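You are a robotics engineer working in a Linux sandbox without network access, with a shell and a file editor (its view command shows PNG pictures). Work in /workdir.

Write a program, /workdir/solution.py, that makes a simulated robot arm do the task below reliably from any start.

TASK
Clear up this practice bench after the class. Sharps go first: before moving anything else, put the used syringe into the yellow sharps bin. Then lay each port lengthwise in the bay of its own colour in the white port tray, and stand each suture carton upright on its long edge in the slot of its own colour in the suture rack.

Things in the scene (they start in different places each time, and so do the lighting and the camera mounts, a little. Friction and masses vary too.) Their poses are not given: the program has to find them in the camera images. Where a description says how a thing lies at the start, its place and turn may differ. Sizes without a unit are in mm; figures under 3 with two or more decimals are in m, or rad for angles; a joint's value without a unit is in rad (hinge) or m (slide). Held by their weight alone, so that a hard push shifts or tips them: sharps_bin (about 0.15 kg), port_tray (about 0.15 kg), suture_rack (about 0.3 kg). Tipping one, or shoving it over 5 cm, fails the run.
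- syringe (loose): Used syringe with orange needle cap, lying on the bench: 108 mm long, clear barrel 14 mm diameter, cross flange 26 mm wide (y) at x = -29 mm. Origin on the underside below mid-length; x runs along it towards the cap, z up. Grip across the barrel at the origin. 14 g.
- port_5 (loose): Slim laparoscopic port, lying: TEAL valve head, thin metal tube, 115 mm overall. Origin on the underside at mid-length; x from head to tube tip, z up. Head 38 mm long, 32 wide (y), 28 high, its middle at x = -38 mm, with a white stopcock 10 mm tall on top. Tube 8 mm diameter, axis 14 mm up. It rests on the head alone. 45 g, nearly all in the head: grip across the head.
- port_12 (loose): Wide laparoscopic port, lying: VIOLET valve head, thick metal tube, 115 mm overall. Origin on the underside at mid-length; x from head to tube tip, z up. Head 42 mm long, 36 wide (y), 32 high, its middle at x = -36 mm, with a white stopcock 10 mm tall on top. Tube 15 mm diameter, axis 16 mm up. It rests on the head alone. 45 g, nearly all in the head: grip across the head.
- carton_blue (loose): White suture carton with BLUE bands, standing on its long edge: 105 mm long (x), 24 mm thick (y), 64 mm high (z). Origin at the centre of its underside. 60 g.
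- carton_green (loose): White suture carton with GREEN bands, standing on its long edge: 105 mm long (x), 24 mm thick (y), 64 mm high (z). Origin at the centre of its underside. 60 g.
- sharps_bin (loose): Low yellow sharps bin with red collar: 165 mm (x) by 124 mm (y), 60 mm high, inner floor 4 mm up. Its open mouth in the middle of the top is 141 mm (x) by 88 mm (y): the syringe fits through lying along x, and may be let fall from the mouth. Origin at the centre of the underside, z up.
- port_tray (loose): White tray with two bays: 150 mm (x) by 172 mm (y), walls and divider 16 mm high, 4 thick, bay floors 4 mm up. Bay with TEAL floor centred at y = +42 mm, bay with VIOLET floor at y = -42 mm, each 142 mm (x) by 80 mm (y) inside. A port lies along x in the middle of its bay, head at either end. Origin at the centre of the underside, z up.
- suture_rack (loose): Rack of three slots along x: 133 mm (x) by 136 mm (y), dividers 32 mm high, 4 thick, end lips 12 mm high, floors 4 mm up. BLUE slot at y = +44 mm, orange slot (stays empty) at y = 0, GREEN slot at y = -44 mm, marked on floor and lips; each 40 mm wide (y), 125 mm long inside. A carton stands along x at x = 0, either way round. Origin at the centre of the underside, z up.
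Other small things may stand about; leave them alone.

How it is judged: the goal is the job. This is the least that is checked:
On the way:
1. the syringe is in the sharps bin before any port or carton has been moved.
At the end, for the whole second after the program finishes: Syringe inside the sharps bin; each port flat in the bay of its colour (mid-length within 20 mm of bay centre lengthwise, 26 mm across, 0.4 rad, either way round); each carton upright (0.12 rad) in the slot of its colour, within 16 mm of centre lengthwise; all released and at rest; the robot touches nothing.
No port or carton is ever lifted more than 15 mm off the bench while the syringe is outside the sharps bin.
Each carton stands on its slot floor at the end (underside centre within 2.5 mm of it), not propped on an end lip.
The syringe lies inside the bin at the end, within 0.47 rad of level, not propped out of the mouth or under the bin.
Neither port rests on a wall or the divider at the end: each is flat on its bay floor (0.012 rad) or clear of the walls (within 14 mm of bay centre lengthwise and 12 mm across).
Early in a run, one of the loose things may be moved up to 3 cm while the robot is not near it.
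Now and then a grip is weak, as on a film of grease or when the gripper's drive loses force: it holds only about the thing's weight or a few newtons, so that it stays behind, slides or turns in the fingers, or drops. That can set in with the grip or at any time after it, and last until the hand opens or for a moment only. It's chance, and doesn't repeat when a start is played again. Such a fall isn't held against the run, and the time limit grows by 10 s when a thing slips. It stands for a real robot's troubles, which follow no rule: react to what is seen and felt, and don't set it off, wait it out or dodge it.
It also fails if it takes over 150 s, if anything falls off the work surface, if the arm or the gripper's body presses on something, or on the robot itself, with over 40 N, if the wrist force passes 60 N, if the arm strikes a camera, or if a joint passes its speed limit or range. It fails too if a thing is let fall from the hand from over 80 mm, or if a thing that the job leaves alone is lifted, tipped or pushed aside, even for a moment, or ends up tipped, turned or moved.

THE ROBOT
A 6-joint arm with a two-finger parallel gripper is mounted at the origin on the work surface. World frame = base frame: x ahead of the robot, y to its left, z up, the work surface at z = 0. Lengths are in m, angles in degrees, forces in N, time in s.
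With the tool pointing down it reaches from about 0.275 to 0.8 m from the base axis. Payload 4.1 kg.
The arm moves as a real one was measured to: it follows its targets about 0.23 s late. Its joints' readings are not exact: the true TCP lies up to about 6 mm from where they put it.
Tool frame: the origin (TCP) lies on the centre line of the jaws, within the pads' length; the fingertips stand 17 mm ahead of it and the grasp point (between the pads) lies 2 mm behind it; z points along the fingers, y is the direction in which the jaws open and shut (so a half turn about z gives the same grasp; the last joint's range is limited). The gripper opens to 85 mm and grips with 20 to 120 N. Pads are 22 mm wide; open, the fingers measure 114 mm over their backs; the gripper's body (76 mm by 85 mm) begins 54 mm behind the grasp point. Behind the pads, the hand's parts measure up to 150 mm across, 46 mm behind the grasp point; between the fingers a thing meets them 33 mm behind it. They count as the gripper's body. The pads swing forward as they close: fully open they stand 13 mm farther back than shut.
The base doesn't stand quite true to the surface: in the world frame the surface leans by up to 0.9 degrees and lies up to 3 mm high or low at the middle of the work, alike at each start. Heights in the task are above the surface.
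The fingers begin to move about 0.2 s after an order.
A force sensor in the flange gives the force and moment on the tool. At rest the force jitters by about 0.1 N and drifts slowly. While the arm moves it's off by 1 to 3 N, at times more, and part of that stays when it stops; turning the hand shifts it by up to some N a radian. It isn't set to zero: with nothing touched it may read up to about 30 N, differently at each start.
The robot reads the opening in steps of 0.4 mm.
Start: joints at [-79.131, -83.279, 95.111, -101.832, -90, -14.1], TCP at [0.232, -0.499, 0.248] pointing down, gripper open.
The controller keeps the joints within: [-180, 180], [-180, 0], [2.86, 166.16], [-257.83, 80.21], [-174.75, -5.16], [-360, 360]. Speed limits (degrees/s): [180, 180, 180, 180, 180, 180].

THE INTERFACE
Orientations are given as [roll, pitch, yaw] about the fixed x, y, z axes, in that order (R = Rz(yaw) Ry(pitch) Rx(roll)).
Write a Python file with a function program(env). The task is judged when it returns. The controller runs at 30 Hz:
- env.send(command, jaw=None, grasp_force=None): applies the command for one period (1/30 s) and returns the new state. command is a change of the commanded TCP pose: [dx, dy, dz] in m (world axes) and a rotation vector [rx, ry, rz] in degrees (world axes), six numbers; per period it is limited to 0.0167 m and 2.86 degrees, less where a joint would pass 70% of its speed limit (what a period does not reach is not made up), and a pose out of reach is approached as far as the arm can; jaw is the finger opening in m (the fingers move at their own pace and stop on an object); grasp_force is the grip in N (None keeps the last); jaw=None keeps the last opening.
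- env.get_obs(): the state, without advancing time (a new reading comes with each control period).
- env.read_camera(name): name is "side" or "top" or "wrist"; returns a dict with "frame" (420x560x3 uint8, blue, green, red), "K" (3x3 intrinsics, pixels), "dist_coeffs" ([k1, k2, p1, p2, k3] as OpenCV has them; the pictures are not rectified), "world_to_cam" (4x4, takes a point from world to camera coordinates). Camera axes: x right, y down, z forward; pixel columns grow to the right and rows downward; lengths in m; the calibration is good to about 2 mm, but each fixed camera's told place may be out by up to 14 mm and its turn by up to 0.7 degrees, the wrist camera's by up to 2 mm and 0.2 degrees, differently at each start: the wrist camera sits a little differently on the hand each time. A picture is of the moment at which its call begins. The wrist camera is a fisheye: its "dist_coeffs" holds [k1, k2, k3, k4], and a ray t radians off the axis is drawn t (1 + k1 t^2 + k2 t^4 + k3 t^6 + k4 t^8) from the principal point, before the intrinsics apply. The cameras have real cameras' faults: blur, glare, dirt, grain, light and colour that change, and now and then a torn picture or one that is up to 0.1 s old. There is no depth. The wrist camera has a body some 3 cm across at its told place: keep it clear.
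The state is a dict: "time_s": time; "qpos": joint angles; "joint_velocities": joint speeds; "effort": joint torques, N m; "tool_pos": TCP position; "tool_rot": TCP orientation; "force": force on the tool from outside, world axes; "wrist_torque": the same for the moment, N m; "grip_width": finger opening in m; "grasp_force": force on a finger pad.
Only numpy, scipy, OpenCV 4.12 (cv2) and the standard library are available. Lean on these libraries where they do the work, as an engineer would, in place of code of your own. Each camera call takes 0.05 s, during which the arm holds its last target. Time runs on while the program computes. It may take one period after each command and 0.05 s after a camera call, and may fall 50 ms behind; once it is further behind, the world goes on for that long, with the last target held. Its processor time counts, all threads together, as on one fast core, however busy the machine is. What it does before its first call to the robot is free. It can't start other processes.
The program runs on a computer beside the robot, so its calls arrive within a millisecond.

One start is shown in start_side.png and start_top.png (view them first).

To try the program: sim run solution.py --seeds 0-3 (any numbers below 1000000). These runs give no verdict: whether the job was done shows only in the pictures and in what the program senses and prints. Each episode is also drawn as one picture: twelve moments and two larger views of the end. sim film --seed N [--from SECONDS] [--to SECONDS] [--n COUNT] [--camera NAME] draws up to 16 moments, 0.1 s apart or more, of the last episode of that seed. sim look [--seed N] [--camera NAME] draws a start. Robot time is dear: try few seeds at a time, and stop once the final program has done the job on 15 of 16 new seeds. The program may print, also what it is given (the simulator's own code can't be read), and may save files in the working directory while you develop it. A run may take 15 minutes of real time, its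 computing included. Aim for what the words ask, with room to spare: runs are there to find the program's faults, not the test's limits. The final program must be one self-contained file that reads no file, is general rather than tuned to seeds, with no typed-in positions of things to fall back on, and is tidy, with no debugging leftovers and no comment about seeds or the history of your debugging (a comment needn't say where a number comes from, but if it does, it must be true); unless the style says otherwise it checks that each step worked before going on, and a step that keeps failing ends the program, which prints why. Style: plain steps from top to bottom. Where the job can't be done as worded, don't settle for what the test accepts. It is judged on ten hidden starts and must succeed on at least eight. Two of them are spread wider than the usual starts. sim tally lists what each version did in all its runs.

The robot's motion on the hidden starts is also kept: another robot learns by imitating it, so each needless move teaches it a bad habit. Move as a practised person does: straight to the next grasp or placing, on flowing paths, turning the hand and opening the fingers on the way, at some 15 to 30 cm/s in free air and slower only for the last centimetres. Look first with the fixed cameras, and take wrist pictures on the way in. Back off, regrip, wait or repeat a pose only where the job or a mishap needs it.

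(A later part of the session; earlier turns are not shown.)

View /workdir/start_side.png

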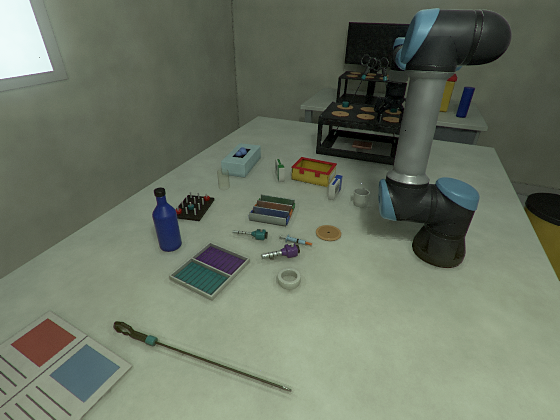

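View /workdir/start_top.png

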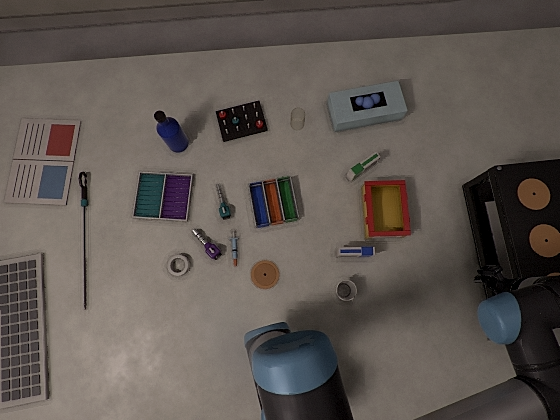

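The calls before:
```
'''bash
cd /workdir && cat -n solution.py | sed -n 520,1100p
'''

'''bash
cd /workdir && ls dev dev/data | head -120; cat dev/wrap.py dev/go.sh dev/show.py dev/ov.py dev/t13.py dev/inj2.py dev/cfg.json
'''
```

```text
   520	
   521	
   522	def round_things(view):
   523	    """Centres of the colourless round things, such as a cup or a roll of tape."""
   524	    features, grid = bench_map(view, 0.05, 0.002)
   525	    brightness = np.clip(features[..., 2] * 400, 0, 255).astype(np.uint8)
   526	    circles = cv2.HoughCircles(brightness, cv2.HOUGH_GRADIENT, 1, 30, param1=40, param2=18, minRadius=12, maxRadius=19)
   527	    colour = np.linalg.norm(cv2.blur(features[..., :2], (15, 15)), axis=2)
   528	    return [grid @ (column, row, 1) for column, row, _ in ([] if circles is None else circles[0])
   529	            if colour[int(row), int(column)] < 0.12]
   530	
   531	
   532	# ---------------------------------------------------------------- the arm
   533	
   534	# Indices into (x, y, z, roll, pitch, yaw).
   535	HEIGHT, ACROSS, TILT, ALL = [2], [0, 1, 3, 4, 5], [3, 4], [0, 1, 2, 3, 4, 5]
   536	
   537	
   538	class Stroke:
   539	    """A change of pose that eases in, runs at constant speed and eases out."""
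   540	
   541	    def __init__(self, change, speed, least_time):
   542	        travel = max(np.linalg.norm(change[:3]) / speed, np.linalg.norm(change[3:]) / TURN_RATE)
   543	        self.ramp = np.clip(np.sqrt(travel * RAMP), 0.12, RAMP)
   544	        self.run = max(travel, self.ramp, least_time - self.ramp)
   545	        self.change, self.time = change, 0.0
   546	
   547	    def time_left(self):
   548	        return self.run + self.ramp - self.time
   549	
   550	    def rest(self):
   551	        """The part of the change that is still to come."""
   552	        def eased(t):
   553	            t_ramp = np.clip(t, 0, self.ramp)
   554	            return t_ramp / 2 - self.ramp / (2 * np.pi) * np.sin(np.pi * t_ramp / self.ramp) + max(t - self.ramp, 0)
   555	        return self.change * (1 - (eased(self.time) - eased(self.time - self.run)) / self.run)
   556	
   557	
   558	class Arm:
   559	    """Commands the sum of the running strokes, and notices when a held thing is lost."""
   560	
   561	    def __init__(self, env):
   562	        self.env, self.state = env, env.get_obs()
   563	        self.sent = np.r_[self.state["tool_pos"], self.state["tool_rot"]]
   564	        self.goal, self.strokes = self.sent.copy(), []
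   565	        self.jaw = self.state["grip_width"]
   566	        self.held_width = None
   567	
   568	    def hand(self):
   569	        return pose(self.state["tool_pos"], self.state["tool_rot"])
   570	
   571	    def vector(self, hand):
   572	        """A hand pose as six numbers, with the angles nearest to the present goal's."""
   573	        angles = Rotation.from_matrix(hand[:3, :3]).as_euler("xyz", degrees=True)
   574	        return np.r_[hand[:3, 3], self.goal[3:] + (angles - self.goal[3:] + 180) % 360 - 180]
   575	
   576	    def glide(self, axes, target, speed=SPEED, least_time=0.0):
   577	        """Starts a stroke that brings the goal to `target` in the given axes."""
   578	        change = np.zeros(6)
   579	        change[axes] = np.broadcast_to(target, 6)[axes] - self.goal[axes]
   580	        if np.abs(change[:3]).max() > 0.2 * MM or np.abs(change[3:]).max() > 0.2:
   581	            self.goal = self.goal + change
   582	            self.strokes.append(Stroke(change, speed, least_time))
   583	
   584	    def time_left(self, axes=ALL, over=0.0):
   585	        """Time until the strokes in these axes that are longer than `over` have ended."""
   586	        sizes = [np.linalg.norm((stroke.change * (1, 1, 1, MM, MM, MM))[axes]) for stroke in self.strokes]
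   587	        return max((stroke.time_left() for stroke, size in zip(self.strokes, sizes) if size > over), default=0.0)
   588	
   589	    def halt(self, at=None):
   590	        self.goal, self.strokes = (self.sent.copy() if at is None else at), []
   591	
   592	    def step(self):
   593	        for stroke in self.strokes:
   594	            stroke.time += PERIOD
   595	        self.strokes = [stroke for stroke in self.strokes if stroke.time_left() > 0]
   596	        change = self.goal - sum(stroke.rest() for stroke in self.strokes) - self.sent
   597	        change /= max(1, np.linalg.norm(change[:3]) / 0.014, np.linalg.norm(change[3:]) / 2.4)
   598	        before, after = Rotation.from_euler("xyz", [self.sent[3:], self.sent[3:] + change[3:]], degrees=True)
   599	        self.sent = self.sent + change
   600	        command = np.r_[change[:3], (after * before.inv()).as_rotvec(degrees=True)]
   601	        self.state = self.env.send(command, jaw=self.jaw, grasp_force=GRIP_FORCE)
   602	        if self.held_width and self.state["grip_width"] < self.held_width - 5 * MM:
   603	            self.held_width = None
   604	            self.halt()
   605	            raise Mishap("it slipped out of the fingers")
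   606	
   607	    def wait(self, done, seconds, meanwhile=None):
   608	        """Runs on until done() holds; False if that takes longer than `seconds`."""
   609	        for _ in range(round(seconds / PERIOD)):
   610	            if done():
   611	                return True
   612	            if meanwhile:
   613	                meanwhile()
   614	            self.step()
   615	        return done()
   616	
   617	    def within(self, distance):
   618	        return not self.strokes and np.linalg.norm(self.goal[:3] - self.state["tool_pos"]) < distance
   619	
   620	    def settle(self):
   621	        """Waits for the arm to arrive, making up what the controller left out near a joint's speed limit."""
   622	        for _ in range(3):
   623	            self.wait(lambda: not self.strokes, 10)
   624	            if self.wait(lambda: alike(self.hand(), pose(self.goal[:3], self.goal[3:]), 1.5 * MM, 0.7), 1):
   625	                return
   626	            goal = self.goal
   627	            self.sent = self.vector(self.hand())
   628	            self.halt()
   629	            self.glide(ALL, goal, ENTRY_SPEED)
   630	        self.halt()
   631	        raise Mishap("the arm does not reach that pose")
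   632	
   633	    def rise(self, height):
   634	        """Starts straight up and returns once the hand may also move sideways."""
   635	        self.glide(HEIGHT, height, RISE_SPEED)
   636	        self.wait(lambda: self.time_left(HEIGHT) < 0.33, 3)
   637	
   638	    def look(self):
   639	        """A wrist picture with the hand blanked out, and the hand's pose at that moment."""
   640	        self.state = self.env.get_obs()
   641	        hand = self.hand()
   642	        bodies = [apply(hand, body) for body in hand_bodies(self.state["grip_width"])]
   643	        return View(self.env.read_camera("wrist"), cv2.fisheye, bodies), hand
   644	
   645	
   646	# ---------------------------------------------------------------- what is where
   647	
   648	class Bench:
   649	    """The believed poses of everything on the bench."""
   650	
   651	    def __init__(self):
   652	        self.containers = sharps_bin, tray, rack = make_bin(), make_tray(), make_rack()
   653	        self.syringe = make_syringe(sharps_bin)
   654	        self.ports = [make_port("violet port", VIOLET, 42, 36, 32, 15, tray, -42),
   655	                      make_port("teal port", TEAL, 38, 32, 28, 8, tray, 42)]
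   656	        self.cartons = [make_carton("blue carton", BLUE, rack, 44), make_carton("green carton", GREEN, rack, -44)]
   657	        self.items = [*self.cartons, *self.ports, self.syringe]
   658	        self.things = [*self.containers, *self.items]
   659	        self.bottle = make_bottle()
   660	        self.clutter = np.empty((0, 3))     # outlines of the things to leave alone
   661	        self.surveyed = {}                  # where the fixed cameras saw each thing
   662	        self.survey_error = np.zeros(2)
   663	
   664	    def survey(self, env):
   665	        """Finds everything with the top camera; the side camera helps where that one is unsure."""
   666	        top_shot = env.read_camera("top")
   667	        views = top, side = View(top_shot), View(env.read_camera("side"))
   668	        for thing in self.things:
   669	            fit = find(top, thing)
   670	            if fit.score < 0.62:
   671	                fit = max(fit, find(side, thing), key=by_score)
   672	            if fit.score < 0.45:
   673	                raise Mishap(f"the {thing.name} is not to be seen")
   674	            thing.pose = self.surveyed[thing] = fit.pose
   675	            for view in views:
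   676	                view.hide(apply(fit.pose, thing.points))
   677	        outlines = [ring(centre, 0.032, height) for centre in round_things(View(top_shot)) for height in (0.03, 0.06)
   678	                    if not any(thing.covers(centre, 0.015) for thing in self.things)]
   679	        fit = find(top, self.bottle, 1)
   680	        if fit.score > SEEN:
   681	            outlines += [ring(fit.pose[:2, 3], 0.035, height) for height in np.arange(0.04, 0.21, 0.02)]
   682	        self.clutter = np.vstack([self.clutter, *outlines])
   683	
   684	    def correct_survey(self):
   685	        """Moves what only the fixed cameras have seen by the error found for the other things."""
   686	        errors = [(thing.pose - at)[:2, 3] for thing, at in self.surveyed.items() if thing.confirmed_at > 0]
   687	        if len(errors) > 1:
   688	            self.survey_error = np.median(errors, axis=0)
   689	            for thing, at in self.surveyed.items():
   690	                if thing.seen_at < 0:
   691	                    thing.pose = shifted(at, self.survey_error)
   692	
   693	    def obstacles(self, near, *ignored):
   694	        """Points on the outlines of the other things within the hand's range of a place."""
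   695	        points = np.vstack([self.clutter + (*self.survey_error, 0)]
   696	                           + [apply(thing.pose, thing.edges) for thing in self.things if thing not in ignored])
   697	        points = points[np.linalg.norm(points[:, :2] - near[:2], axis=1) < 0.18]
   698	        return np.vstack([points, (0, 0, 0)])
   699	
   700	    def container_under(self, point, margin=0.0):
   701	        return next((container for container in self.containers if container.covers(point, margin)), None)
   702	
   703	    def backdrop(self, point):
   704	        """The colour of the floor under a point."""
   705	        container = self.container_under(point)
   706	        if container is None:
   707	            return BENCH
   708	        y = apply(np.linalg.inv(container.pose), point)[1]
   709	        berths = [item.berth for item in self.items if item.berth.container is container]
   710	        return min(berths, key=lambda berth: abs(berth.y - y)).colour
   711	
   712	    def free_spot(self, item, start):
   713	        """A place for the item near `start`, with room round it and well within the arm's reach."""
   714	        def cost(spot):
   715	            room = np.linalg.norm(self.obstacles(spot, item)[:, :2] - spot, axis=1).min()
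   716	            taken = self.container_under(np.r_[spot, 0]) is not None
   717	            return taken + 5 * max(0.1 - room, 0) + np.linalg.norm(spot - start)
   718	        spots = [radius * np.array([np.cos(turn), np.sin(turn)])
   719	                 for radius in np.arange(0.43, 0.62, 0.045) for turn in np.arange(-0.8, 0.81, 0.08)]
   720	        return min(spots, key=cost)
   721	
   722	    def locate(self, view, thing, guesses, reach):
   723	        """A precise fit from good guesses, allowing for a container round an item."""
   724	        place = apply(guesses[0], thing.middle)
   725	        backdrop, behind = (self.backdrop(place), self.container_under(place, 0.02)) if thing in self.items else (BENCH, None)
   726	        return refine(view, thing, search(view, thing, guesses, reach, backdrop, 1.0).pose, behind)
   727	
   728	    def track(self, view, thing, now):
   729	        """Fits the thing near its believed pose. Two fits in a row that agree confirm it."""
   730	        is_item = thing in self.items
   731	        fresh = now - thing.seen_at < 0.6
   732	        guess = thing.last_fit if fresh else thing.pose
   733	        if not fresh and not (is_item and self.container_under(thing.centre(), 0.02)):
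   734	            rough = search(view, thing, [guess], 0.06)
   735	            if rough.score < 0.25:
   736	                return
   737	            yaws = range(0, 360, 18) if is_item and rough.score < 0.6 else (-20, -10, 0, 10, 20)
   738	            guess = search(view, thing, thing.turns(rough.pose, yaws), 0.012).pose
   739	        fit = self.locate(view, thing, thing.turns(guess, (0, 180) if is_item else (0,)), 0.016)
   740	        if fit.score < SEEN:
   741	            return
   742	        as_believed = any(alike(fit.pose, at, 0.07, 15) for at in thing.turns(thing.pose, (0, 180)))
   743	        if as_believed or fit.score > SURE:
   744	            agreed = fresh and alike(fit.pose, thing.last_fit, 4 * MM, 4)
   745	            if agreed or (as_believed and thing.confirmed_at < 0):
   746	                thing.pose = fit.pose
   747	            if agreed:
   748	                thing.confirmed_at = now
   749	            thing.last_fit, thing.seen_at = fit.pose, now
   750	
   751	    def find_in_place(self, view, item):
   752	        """Whether the item still stands where it was left. One that is on end may face any way."""
   753	        pivot = apply(item.pose, item.body.mean(0))
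   754	        yaws = range(0, 360, 15) if item.on_end() else (0,)
   755	        fit = self.locate(view, item, [turned(item.pose, (0, 0, yaw), pivot) for yaw in yaws], 0.012)
   756	        if fit.score < SEEN or np.linalg.norm(apply(fit.pose, item.body.mean(0)) - pivot) > 8 * MM:
   757	            return False
   758	        item.pose = fit.pose
   759	        return True
   760	
   761	    def hide_things(self, view, error, *shown):
   762	        for thing in self.things:
   763	            if thing not in shown:
   764	                view.hide(apply(shifted(thing.pose, -error), thing.points))
   765	
   766	    def fits_near(self, view, item, place):
   767	        """Fits of the item in every attitude near a place, which may be in or on a container."""
   768	        container = self.container_under(place, 0.07)
   769	        self.hide_things(view, np.zeros(2), item, container)
   770	        grounds = [(0.0, BENCH)]
   771	        if container:
   772	            grounds += [(FLOOR, self.backdrop(place)), (container.high[2], self.backdrop(place))]
   773	        rough = [fit_at(view, item, place, 0.08, attitude, *ground) for attitude in item.attitudes for ground in grounds]
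   774	        rough = [fit for fit in rough if fit.score > 0.3 and self.supported(item, fit.pose)]
   775	        return [refine(view, item, fit.pose, container) for fit in sorted(rough, key=by_score)[-7:]]
   776	
   777	    def supported(self, item, at):
   778	        """Whether a pose off the bench has a container under it, and one on the bench has none."""
   779	        centre = apply(at, item.body.mean(0))
< truncated lines 261-309 >
...ns(abs(lean))))
   829	        grip = (pose((*middle[:2], (tips + top) / 2), (180 + lean, 0, flip))
   830	                @ pose((0, 0, (top - tips) / 2 - fingertip_z(width))))
   831	        options.append(Option(grip, opening, abs(lean) / 6 + (0.7 if spare < SPARE else 0)))
   832	    return options
   833	
   834	
   835	def fallen_grasps(item):
   836	    """Ways to take a fallen item: slanted at a corner, to turn it a quarter, or from above, only to move it."""
   837	    up = item.pose[2, :3]
   838	    options = []
   839	    ends = [(1, 0, 0), (-1, 0, 0)] if ON_OTHER_END in item.attitudes else [(1, 0, 0)]
   840	    for side in [UP] if item.on_end() else ends:
   841	        side = np.array(side) - up * (up @ side)
   842	        side /= np.linalg.norm(side)
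   843	        across = np.cross(up, side)
   844	        heights, lengths, widths = item.body @ up, item.body @ side, item.points @ across
   845	        middle = across * (widths.min() + widths.max()) / 2
   846	        corner = sum(axis * max(extent.max() - 0.012, extent.min() + 0.024)
   847	                     for axis, extent in ((up, heights), (side, lengths)))
   848	        centre = side * lengths.mean() + up * (heights.max() + 0.002)
   849	        for (place, down, price), jaws, spare in itertools.product(
   850	                ((corner, -(up + side) / np.sqrt(2), 0), (centre, -up, 4)), (across, -across), (0.024, 0.012)):
   851	            grip = pose(middle + place)
   852	            grip[:3, :3] = np.c_[np.cross(jaws, down), jaws, down]
   853	            options.append(Option(grip, min(np.ptp(widths) + spare, 0.085), price + (2 if spare < 0.02 else 0)))
   854	    return options
   855	
   856	
   857	def holding(item, places, opening):
   858	    """The hand poses that bring the held item to each of the places."""
   859	    return [Option(place @ np.linalg.inv(item.in_hand), opening, 0) for place in places]
   860	
   861	
   862	def choose(arm, frame, options, obstacles):
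   863	    """The option that leaves the hand room and turns it least."""
   864	    def cost(option):
   865	        hand = frame @ option.grip
   866	        yaw = arm.vector(hand)[5]
   867	        crowding = max(ROOM - clearance(hand, option.opening, obstacles), 0)
   868	        stretch = max(abs(np.linalg.norm(apply(hand, (0, 0, -0.25))[:2]) - 0.53) - 0.24, 0)
   869	        return (option.price + crowding / (2 * MM) + stretch / 0.02
   870	                + abs(yaw - arm.goal[5]) / 60 + max(abs(yaw) - 180, 0) / 20)
   871	    options = [option for option in options if (frame @ option.grip)[2, 2] < -np.cos(np.radians(MOST_TILT))]
   872	    if not options:
   873	        raise Mishap("the hand would have to tilt too far")
   874	    return min(options, key=cost)
   875	
   876	
   877	# ---------------------------------------------------------------- moves
   878	
   879	class Approach:
   880	    """One flowing move across to a thing and down on it, steered by wrist pictures."""
   881	
   882	    def __init__(self, arm, bench, target, options, held=None):
   883	        self.arm, self.bench, self.target, self.options, self.held = arm, bench, target, options, held
   884	        self.started, self.periods = arm.state["time_s"], 0
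   885	        self.standoff, self.committed = ENTRY, False
   886	        self.filled = any(item.stowed and item.berth.container is target for item in bench.items)
   887	        self.view = self.option = self.hand = None
   888	        self.pick_option()
   889	
   890	    def pick_option(self):
   891	        """Once on the way down the hand keeps to its pose, even if the item turns out to lie the other way round."""
   892	        frame, options = self.target.pose, self.options()
   893	        if self.committed:
   894	            options = [option for option in options if option.opening == self.option.opening
   895	                       and option.price == self.option.price and alike(frame @ option.grip, self.hand, 0.02, 9)]
   896	        if options:
   897	            self.option = choose(self.arm, frame, options, self.bench.obstacles(frame[:3, 3], self.held or self.target))
   898	            self.hand = frame @ self.option.grip
   899	        if not self.held:
   900	            self.arm.jaw = self.option.opening
   901	
   902	    def goal(self):
   903	        """A carried thing is lowered straight down; the empty hand comes in along its fingers."""
   904	        return self.arm.vector(shifted(self.hand, self.standoff * (np.array(UP) if self.held else -self.hand[:3, 2])))
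   905	
   906	    def sure(self):
   907	        """A container that was found for an earlier item may now be hidden by that item and the held one."""
   908	        return self.target.confirmed_at > self.started or self.filled
   909	
   910	    def steer(self):
   911	        """Near the target: a picture of it every fourth period, and its neighbours in between."""
   912	        arm, bench, now = self.arm, self.bench, self.arm.state["time_s"]
   913	        offset = arm.state["tool_pos"] - self.hand[:3, 3]
   914	        if np.linalg.norm(offset[:2]) > 0.14 or (self.committed and offset[2] < ENTRY + 0.005):
   915	            return
   916	        phase, self.periods = self.periods % 4, self.periods + 1
   917	        if phase == 0:
   918	            self.view, hand_then = arm.look()
   919	            if self.held:
   920	                self.view.hide(apply(hand_then @ self.held.in_hand, self.held.points), 6)
   921	                for item in bench.items:
   922	                    if item.stowed and item.berth.container is self.target:
   923	                        self.view.hide(apply(item.pose, item.points), 4)
   924	            bench.track(self.view, self.target, now)
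   925	            bench.correct_survey()
   926	            self.pick_option()
   927	            arm.glide(ACROSS, self.goal(), least_time=arm.time_left(ACROSS))
   928	        elif phase == 1 and not self.held and not self.committed:
   929	            for thing in bench.things:
   930	                if (thing is not self.target and thing.seen_at < self.started
   931	                        and clearance(self.hand, self.option.opening, apply(thing.pose, thing.edges)) < 0.05):
   932	                    bench.track(self.view, thing, now)
   933	
   934	    def run(self):
   935	        """True if the hand got all the way down without meeting anything."""
   936	        arm = self.arm
   937	        arm.glide(ACROSS, self.goal())
   938	        if arm.goal[2] > LOOK_HEIGHT + 0.05:
   939	            arm.glide(HEIGHT, max(LOOK_HEIGHT, self.goal()[2]), least_time=arm.time_left())
   940	        if not arm.wait(lambda: self.sure() and arm.time_left(ACROSS, 3 * MM) < 0.45, arm.time_left() + 2.5, self.steer):
   941	            raise Mishap(f"the wrist camera does not find the {self.target.name}")
   942	        self.committed = True
   943	        arm.glide(HEIGHT, self.goal(), RISE_SPEED)
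   944	        arm.wait(lambda: arm.time_left(HEIGHT) < 0.36, 2, self.steer)
   945	        arm.wait(lambda: arm.time_left(ACROSS, 3 * MM) < 0.2, 2)
   946	        self.standoff = 0.0
   947	        return enter(arm, self.goal(), ENTRY_SPEED, self.steer)
   948	
   949	
   950	def enter(arm, goal, speed, meanwhile=None):
   951	    """The last centimetres. Stops and returns False if the hand or what it holds meets something."""
   952	    arm.glide(ALL, goal, speed)
   953	    unloaded = arm.state["force"]
   954	
   955	    def touching():
   956	        return np.linalg.norm(arm.state["force"] - unloaded) > TOUCH_FORCE
   957	
   958	    if arm.wait(lambda: touching() or arm.within(3 * MM), 3, meanwhile) and not touching():
   959	        return True
   960	    arm.halt(arm.vector(shifted(arm.hand(), (0, 0, 0.5 * MM))))
   961	    return False
   962	
   963	
   964	def go_down_to(arm, hand):
   965	    """Moves over a pose and down to it without looking; for the slanted poses in which the camera is no help."""
   966	    goal = arm.vector(hand)
   967	    arm.glide(ACROSS, goal)
   968	    arm.settle()
   969	    arm.glide(HEIGHT, goal[2] + ENTRY, RISE_SPEED)
   970	    arm.wait(lambda: arm.time_left() < 0.36, 2)
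   971	    return enter(arm, goal, ENTRY_SPEED / 2)
   972	
   973	
   974	def close_on(arm, item, tolerance):
   975	    """Closes the fingers and checks that they hold something of the right width."""
   976	    in_hand = relative(arm.hand(), item.pose)
   977	    axis = np.argmax(np.abs(in_hand[1, :3]))
   978	    if abs(in_hand[1, axis]) > 0.9:  # The pads will square it.
   979	        squaring = Rotation.align_vectors([(0, np.sign(in_hand[1, axis]), 0)], [in_hand[:3, axis]])[0]
   980	        in_hand = turned(in_hand, squaring.as_rotvec(degrees=True), apply(in_hand, item.body.mean(0)))
   981	    across = apply(in_hand, item.body if item.upright() else item.points)[:, 1]
   982	    width = np.ptp(across)
   983	    arm.jaw = 0.0
   984	    arm.wait(lambda: arm.state["grasp_force"] > GRIP_FORCE / 2 or arm.state["grip_width"] < width - tolerance, 0.7)
   985	    arm.wait(lambda: arm.state["grip_width"] < width + tolerance / 2, 0.3)
   986	    if abs(arm.state["grip_width"] - width) > tolerance:
   987	        raise Mishap(f"the fingers closed to {arm.state['grip_width'] / MM:.0f} mm instead of {width / MM:.0f}")
   988	    arm.held_width = arm.state["grip_width"]
   989	    item.in_hand = shifted(in_hand, (0, -across.min() - width / 2))
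   990	
   991	
   992	def open_fingers(arm):
   993	    """Opens the fingers just enough to leave what is between them."""
   994	    width, arm.held_width = arm.state["grip_width"], None
   995	    arm.jaw = min(width + RELEASE, 0.085)
   996	    if not arm.wait(lambda: arm.state["grip_width"] > min(width + 2 * MM, 0.083), 1.0):
   997	        raise Mishap("the fingers do not open")
   998	
   999	
  1000	def let_go(arm, item, height):
  1001	    """Leaves the held item on a surface at the given height and starts upwards."""
  1002	    open_fingers(arm)
  1003	    item.pose, item.in_hand = item.resting(arm.hand() @ item.in_hand, height), None
  1004	    arm.rise(max(LOOK_HEIGHT, arm.goal[2] + 0.06))
  1005	
  1006	
  1007	def pick_up(arm, bench, item):
  1008	    options = grasps(item)
  1009	    if not Approach(arm, bench, item, lambda: options).run():
  1010	        raise Mishap("the hand met something on the way down")
  1011	    bench.surveyed.pop(item, None)
  1012	    close_on(arm, item, 4.5 * MM)
  1013	    arm.rise(arm.goal[2] + CARRY_HEIGHT)
  1014	
  1015	
  1016	def put_away(arm, bench, item):
  1017	    berth = item.berth
  1018	    places = [pose((0, berth.y, berth.height), (0, 0, flip)) for flip in (0, 180)]
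  1019	    opening = arm.held_width + RELEASE
  1020	    Approach(arm, bench, berth.container, lambda: holding(item, places, opening), held=item).run()
  1021	    let_go(arm, item, FLOOR)
  1022	
  1023	
  1024	def check_berth(arm, bench, item):
  1025	    """Looks at the item while the hand rises from it."""
  1026	    guesses = item.turns(item.pose, (0, -10, 10))
  1027	    for _ in range(5):
  1028	        fit = bench.locate(arm.look()[0], item, guesses, item.berth.across + 0.01)
  1029	        if fit.score > SEEN:
  1030	            item.pose = fit.pose
  1031	            if in_berth(item):
  1032	                return
  1033	        arm.wait(lambda: False, 0.1)
  1034	    raise Mishap("it is not seen in its place")
  1035	
  1036	
  1037	def set_down(arm, bench, item, up):
  1038	    """Puts the held item on a free part of the bench, with the side that is nearest to `up` on top."""
  1039	    spot = bench.free_spot(item, arm.goal[:2])
  1040	    attitude = max((pose(angles=angles) for angles in item.attitudes), key=lambda attitude: attitude[2, :3] @ up)
  1041	    places = [turned(attitude, (0, 0, yaw), np.zeros(3)) for yaw in range(0, 360, 30)]
  1042	    places = [item.resting(shifted(place, spot - apply(place, item.middle)[:2]), 3 * MM) for place in places]
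  1043	    options = holding(item, places, arm.held_width + RELEASE)
  1044	    go_down_to(arm, choose(arm, np.eye(4), options, bench.obstacles(spot, item)).grip)
  1045	    let_go(arm, item, 0.0)
  1046	
  1047	
  1048	def turn_up(arm, bench, item):
  1049	    """One step towards upright: from its side onto its end, from its end upright, or first into the open."""
  1050	    option = choose(arm, item.pose, fallen_grasps(item), bench.obstacles(item.centre(), item))
  1051	    next_up = -np.sqrt(2) * option.grip[:3, 2] - item.pose[2, :3]
  1052	    arm.jaw = option.opening
  1053	    if not go_down_to(arm, item.pose @ option.grip):
  1054	        raise Mishap("the hand met something on the way down")
  1055	    close_on(arm, item, 12 * MM)
  1056	    arm.rise(TURNING_HEIGHT)
  1057	    set_down(arm, bench, item, next_up)
  1058	
  1059	
  1060	def view_from_above(arm, place, back):
  1061	    """A wrist picture from the level, empty hand, `back` behind a place."""
  1062	    arm.rise(TURNING_HEIGHT)
  1063	    level = pose(angles=(180, 0, arm.goal[5]))
  1064	    viewpoint = place[:2] - back * level[:2, 0]
  1065	    viewpoint *= np.clip(np.linalg.norm(viewpoint), 0.34, 0.74) / np.linalg.norm(viewpoint)
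  1066	    arm.glide(ACROSS, arm.vector(shifted(level, viewpoint)))
  1067	    arm.wait(lambda: arm.within(2 * MM), 6)
  1068	    return arm.look()[0]
  1069	
  1070	
  1071	def look_for(arm, bench, item, place):
  1072	    """Finds the item's pose afresh: near the place, then from farther back, then where the fixed cameras show it."""
  1073	    for back in (0.02, 0.12):
  1074	        if bench.find_again(view_from_above(arm, place, back), item, place):
  1075	            return
  1076	    place = bench.rough_place(arm.env, item)
  1077	    if place is None or not bench.find_again(view_from_above(arm, place, 0.02), item, place):
  1078	        raise Mishap("it is not to be seen")
  1079	
  1080	
  1081	def stand_up(arm, bench, item):
  1082	    """Turns a fallen item upright. One that is on end is viewed from the side, to tell its top from its bottom."""
  1083	    for _ in range(4):
  1084	        if item.upright():
  1085	            return
  1086	        if item.on_end():
  1087	            view = view_from_above(arm, item.centre() + 0.12 * item.pose[:3, 2], 0.02)
  1088	            if not bench.find_in_place(view, item):
  1089	                look_for(arm, bench, item, item.centre())
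  1090	                continue
  1091	        turn_up(arm, bench, item)
  1092	        if not item.on_end() and not bench.find_in_place(view_from_above(arm, item.centre(), 0.02), item):
  1093	            look_for(arm, bench, item, item.centre())
  1094	    if not item.upright():
  1095	        raise Mishap("it is still not upright")
  1096	
  1097	
  1098	def recover(arm, bench, item):
  1099	    """After a mishap: frees the hand, finds the item, and stands it up if it has fallen over."""
  1100	    bench.surveyed.pop(item, None)
```

```text
dev:
cfg.json
data
ed.py
go.sh
inj1.py
inj2.py
looks.py
ov.py
plot.py
probe0.py
probe1.py
probe2.py
probe3.py
pts.txt
show.py
summ.py
t0.py
t1.py
t10.py
t11.py
t12.py
t13.py
t14.py
t2.py
t3.py
t4.py
t5.py
t6.py
t7.py
t8.py
t9.py
vis.py
wrap.py

dev/data:
poses.pkl
run_a_930.pkl
run_b_930.pkl
run_c_1967.pkl
run_d_-5201.pkl
run_d_-5309.pkl
run_d_-5909.pkl
run_d_2174.pkl
run_e_-6488.pkl
run_e_359.pkl
run_f_-6488.pkl
run_f_359.pkl
start_1799217048352919836_83010589.pkl
start_1799217049413921804_74994032.pkl
start_1799217067955571028_64410253.pkl
start_1799217068471435381_68985501.pkl
start_1799217068665689737_71380538.pkl
start_1799217069115248696_92481615.pkl
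start_1799217072842735287_69660634.pkl
start_1799217073686982426_68550612.pkl
start_1799217074270887953_55918856.pkl
start_1799217074980885512_116328962.pkl
start_1799217079555728064_79783220.pkl
start_1799217080780871663_122759390.pkl
start_1799217082556902643_80489987.pkl
start_1799217083040543753_64306974.pkl
start_1799217085845369999_75386747.pkl
start_1799217087067262215_68005141.pkl
start_1799217089177308530_77606363.pkl
start_1799217089635006563_78939485.pkl
start_1799217092406300073_116199602.pkl
start_1799217093967000008_66630305.pkl
start_1799217095759417232_73699388.pkl
start_1799217096986843376_66130279.pkl
start_1799217098533987289_69046924.pkl
start_1799217099669352188_63089838.pkl
survey.pkl
touch_1967.pkl
touch_930.pkl
import cv2,pickle,time,os,json,numpy as np
S={'__name__':'sol'}
exec(open('/workdir/solution.py').read(),S)
CFG=json.load(open('/workdir/dev/cfg.json'))
LOG=dict(steps=[],pics=[],events=[])
class Env:
    def __init__(s,e): s.e=e;s.hook=None
    def get_obs(s): return s.e.get_obs()
    def send(s,c,jaw=None,grasp_force=None):
        if s.hook: c,jaw,grasp_force=s.hook(c,jaw,grasp_force)
        st=s.e.send(c,jaw=jaw,grasp_force=grasp_force);LOG['steps'].append((np.array(c),jaw,st));return st
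    def read_camera(s,n):
        st=s.e.get_obs();d=s.e.read_camera(n);b=S['_bench']
        LOG['pics'].append((n,st,d,{t.name:(t.pose,getattr(t,'in_hand',None)) for t in b.things}));return d
def now(): return LOG['steps'][-1][2]['time_s'] if LOG['steps'] else 0
def wrap(name):
    f=S[name]
    def g(*a,**k):
        r=f(*a,**k)
        if name=='refine': LOG['events'].append((name,now(),len(LOG['pics'])-1,a[1].name,a[2],r.score,r.pose,'twists' in k))
        else: LOG['events'].append((name,now(),[getattr(x,'name',None) for x in a]))
        return r
    S[name]=g
for n in('refine','close_on','let_go','enter','check_berth','look_for','turn_up','set_down'): wrap(n)
B=S['Bench'];fp=B.find_in_place
def fip(s,v,it):
    r=fp(s,v,it);LOG['events'].append(('look_for',now(),[None,None,it.name,f'inplace {r}']));return r
B.find_in_place=fip
B=S['Bench'];oi=B.__init__
def init(s): oi(s);S['_bench']=s
B.__init__=init
def program(env):
    E=Env(env)
    if CFG.get('inject'): exec(open('/workdir/dev/'+CFG['inject']).read(),dict(globals(),E=E))
    try: S['program'](E)
    finally:
        key=f"{CFG['tag']}_{int(LOG['pics'][0][2]['world_to_cam'][0,3]*1e5)}"
        LOG['final']={t.name:t.pose for t in S['_bench'].things}
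        LOG['clutter']=S['_bench'].clutter+(*S['_bench'].survey_error,0)
        print('log',key,'t',round(now(),1))
        for p in LOG['pics']: p[2]['frame']=cv2.imencode('.jpg',p[2]['frame'],[1,95])[1]
        pickle.dump(LOG,open(f'/workdir/dev/data/run_{key}.pkl','wb'))
#!/bin/bash
# usage: go.sh seeds ; tiles the end views of the runs into /tmp/f.png
cd /workdir; sim run ${2:-dev/wrap.py} --seeds $1 | tee /tmp/out.txt | grep -v 'drawn, picture'
python3 - <<'P'
import re,cv2,numpy as np
L=re.findall(r'seed (\d+) drawn, picture: (\S+)',open('/tmp/out.txt').read());o=[]
for s,f in L:
    im=cv2.imread(f);im=im[675:];im=cv2.resize(im,None,fx=.75,fy=.75,interpolation=cv2.INTER_AREA) if len(L)>4 else im
    cv2.putText(im,s,(200,30),0,1,(0,0,255),2);o.append(im)
if len(o)>4:
    if len(o)%2:o.append(0*o[0])
    o=[np.hstack(o[i:i+2]) for i in range(0,len(o),2)]
cv2.imwrite('/tmp/f.png',np.vstack(o))
P
import sys,pickle,glob,os,numpy as np,cv2
from scipy.spatial.transform import Rotation as R
np.set_printoptions(precision=1,suppress=True,linewidth=200)
L=pickle.load(open(f'/workdir/dev/data/run_{sys.argv[1]}.pkl','rb'))
t0,t1=(float(sys.argv[2]),float(sys.argv[3])) if len(sys.argv)>2 else (0,999)
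for e in L['events']:
    if not t0<=e[1]<=t1 or (e[0]=='refine' and e[2]<2): continue
    if e[0]=='refine':
        _,t,i,n,a,sc,p,tw=e;st=L['pics'][i][1]
        if p is None: print(f'{t:.2f} #{i} {n} none');continue
        if tw:
            d=np.linalg.solve(a,p);print(f'{t:.2f} #{i}     inhand {n} {sc:.2f}',d[:3,3]*1e3,R.from_matrix(d[:3,:3]).as_rotvec(degrees=True))
        else: print(f'{t:.2f} #{i} {n} {sc:.2f}',p[:3,3]*1e3,R.from_matrix(p[:3,:3]).as_euler('xyz',degrees=True),'tcp',st['tool_pos']*1e3)
    else: print(f'{e[1]:.2f} == {e[0]}',[x for x in e[2] if x])
import sys,pickle;sys.path.insert(0,'/workdir')
from solution import *
L=pickle.load(open(f'/workdir/dev/data/run_{sys.argv[1]}.pkl','rb'));T={t.name:t for t in Bench().things};out=[]
for i in map(int,sys.argv[2].split(',')):
    n,st,d,_=L['pics'][i];im=cv2.imdecode(d['frame'],1);im=np.clip(im*(150/np.median(im[:250])),0,255).astype(np.uint8)
    ev=[e for e in L['events'] if e[0]=='refine' and e[2]==i and e[6] is not None]
    for e in ev[:3] if len(sys.argv)<4 else []:
        if e[3] not in T: continue
        for p in T[e[3]].parts:
            loc=apply(d['world_to_cam']@e[6],p.points)
            px=(cv2.fisheye if n=='wrist' else cv2).projectPoints(loc[None],np.zeros(3),np.zeros(3),d['K'],np.array(d['dist_coeffs']))[0].reshape(-1,2)
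            cv2.polylines(im,[cv2.convexHull(px.astype(np.int32))],True,(0,255,255) if e[7] else (0,0,255))
    cv2.putText(im,f"#{i} {st['time_s']:.1f}",(5,15),0,.5,(0,0,255));out.append(im)
while len(out)%3: out.append(0*out[0])
cv2.imwrite('/tmp/a.png',np.vstack([np.hstack(out[i:i+3]) for i in range(0,len(out),3)]))
import sys,pickle,time;sys.path.insert(0,'/workdir')
from solution import *
cv2.setNumThreads(1);np.set_printoptions(precision=1,suppress=True,linewidth=220)
def load(key,i,B):
    n,s,d,P=pickle.load(open(f'/workdir/dev/data/run_{key}.pkl','rb'))['pics'][i]
    if B:
        for t in B.things: t.pose=P[t.name][0]
    H=pose(s['tool_pos'],s['tool_rot']);return View(dict(d,frame=cv2.imdecode(d['frame'],1)),cv2.fisheye,[apply(H,b) for b in hand_bodies(s['grip_width'])]),s['time_s']
def fmt(p): return f"{p[:3,3]*1e3} up{np.round(p[2,:3])} yaw {np.degrees(np.arctan2(p[1,0],p[0,0])):.1f}" if p is not None else None
if __name__=='__main__':
  B=Bench();load('c_1967',14,B);it=B.ports[0];print(fmt(it.pose))
  for i in range(14,23):
    v,t=load('c_1967',i,None);c=time.process_time();B.track(v,it,t);print(i,fmt(it.last_fit),it.confirmed_at==t,round((time.process_time()-c)*1e3))
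  for key,i,n in(('c_1967',37,0),('b_930',22,0),('a_930',20,0),('a_930',38,0),('b_930',68,3),('b_930',39,0),('b_930',61,1),('b_930',84,3),('b_930',105,2)):
    B=Bench();v,t=load(key,i,B);it=(B.ports+B.cartons)[n];c=time.process_time();print(key,i)
    for f in sorted(B.find_near(v,it,it.centre()),key=lambda f:-f.merit)[:3]:print('   ',round(f.score,2),round(f.merit*1e6),fmt(f.pose))
    f=B.locate(v,it,it.turns(it.pose,(0,-10,10)),.02);print('    locate',round(f.score,2),fmt(f.pose),round(time.process_time()-c,2))
S['CARRY_HEIGHT']=0.074
f=S['put_away'];todo=dict(CFG['drops']);st=dict(n=None)
def g(arm,bench,item):
    if item.name in todo:
        frac=todo.pop(item.name);a=arm.state['tool_pos'][:2].copy();b=item.berth.container.centre()[:2];st['n']=0
        def hook(c,jaw,force):
            if st['n'] or np.linalg.norm(arm.sent[:2]-a)>frac*np.linalg.norm(b-a):
                st['n']+=1
                if st['n']==1: print('drop',item.name,round(now(),1));st['w']=arm.state['grip_width']+.004
                if st['n']<8: return c,st['w'],force
                E.hook=None
            return c,jaw,force
        E.hook=hook
    f(arm,bench,item)
S['put_away']=g
{"tag":"f","inject":"inj2.py","drops":{"teal port":0.3,"blue carton":0.2}}
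```

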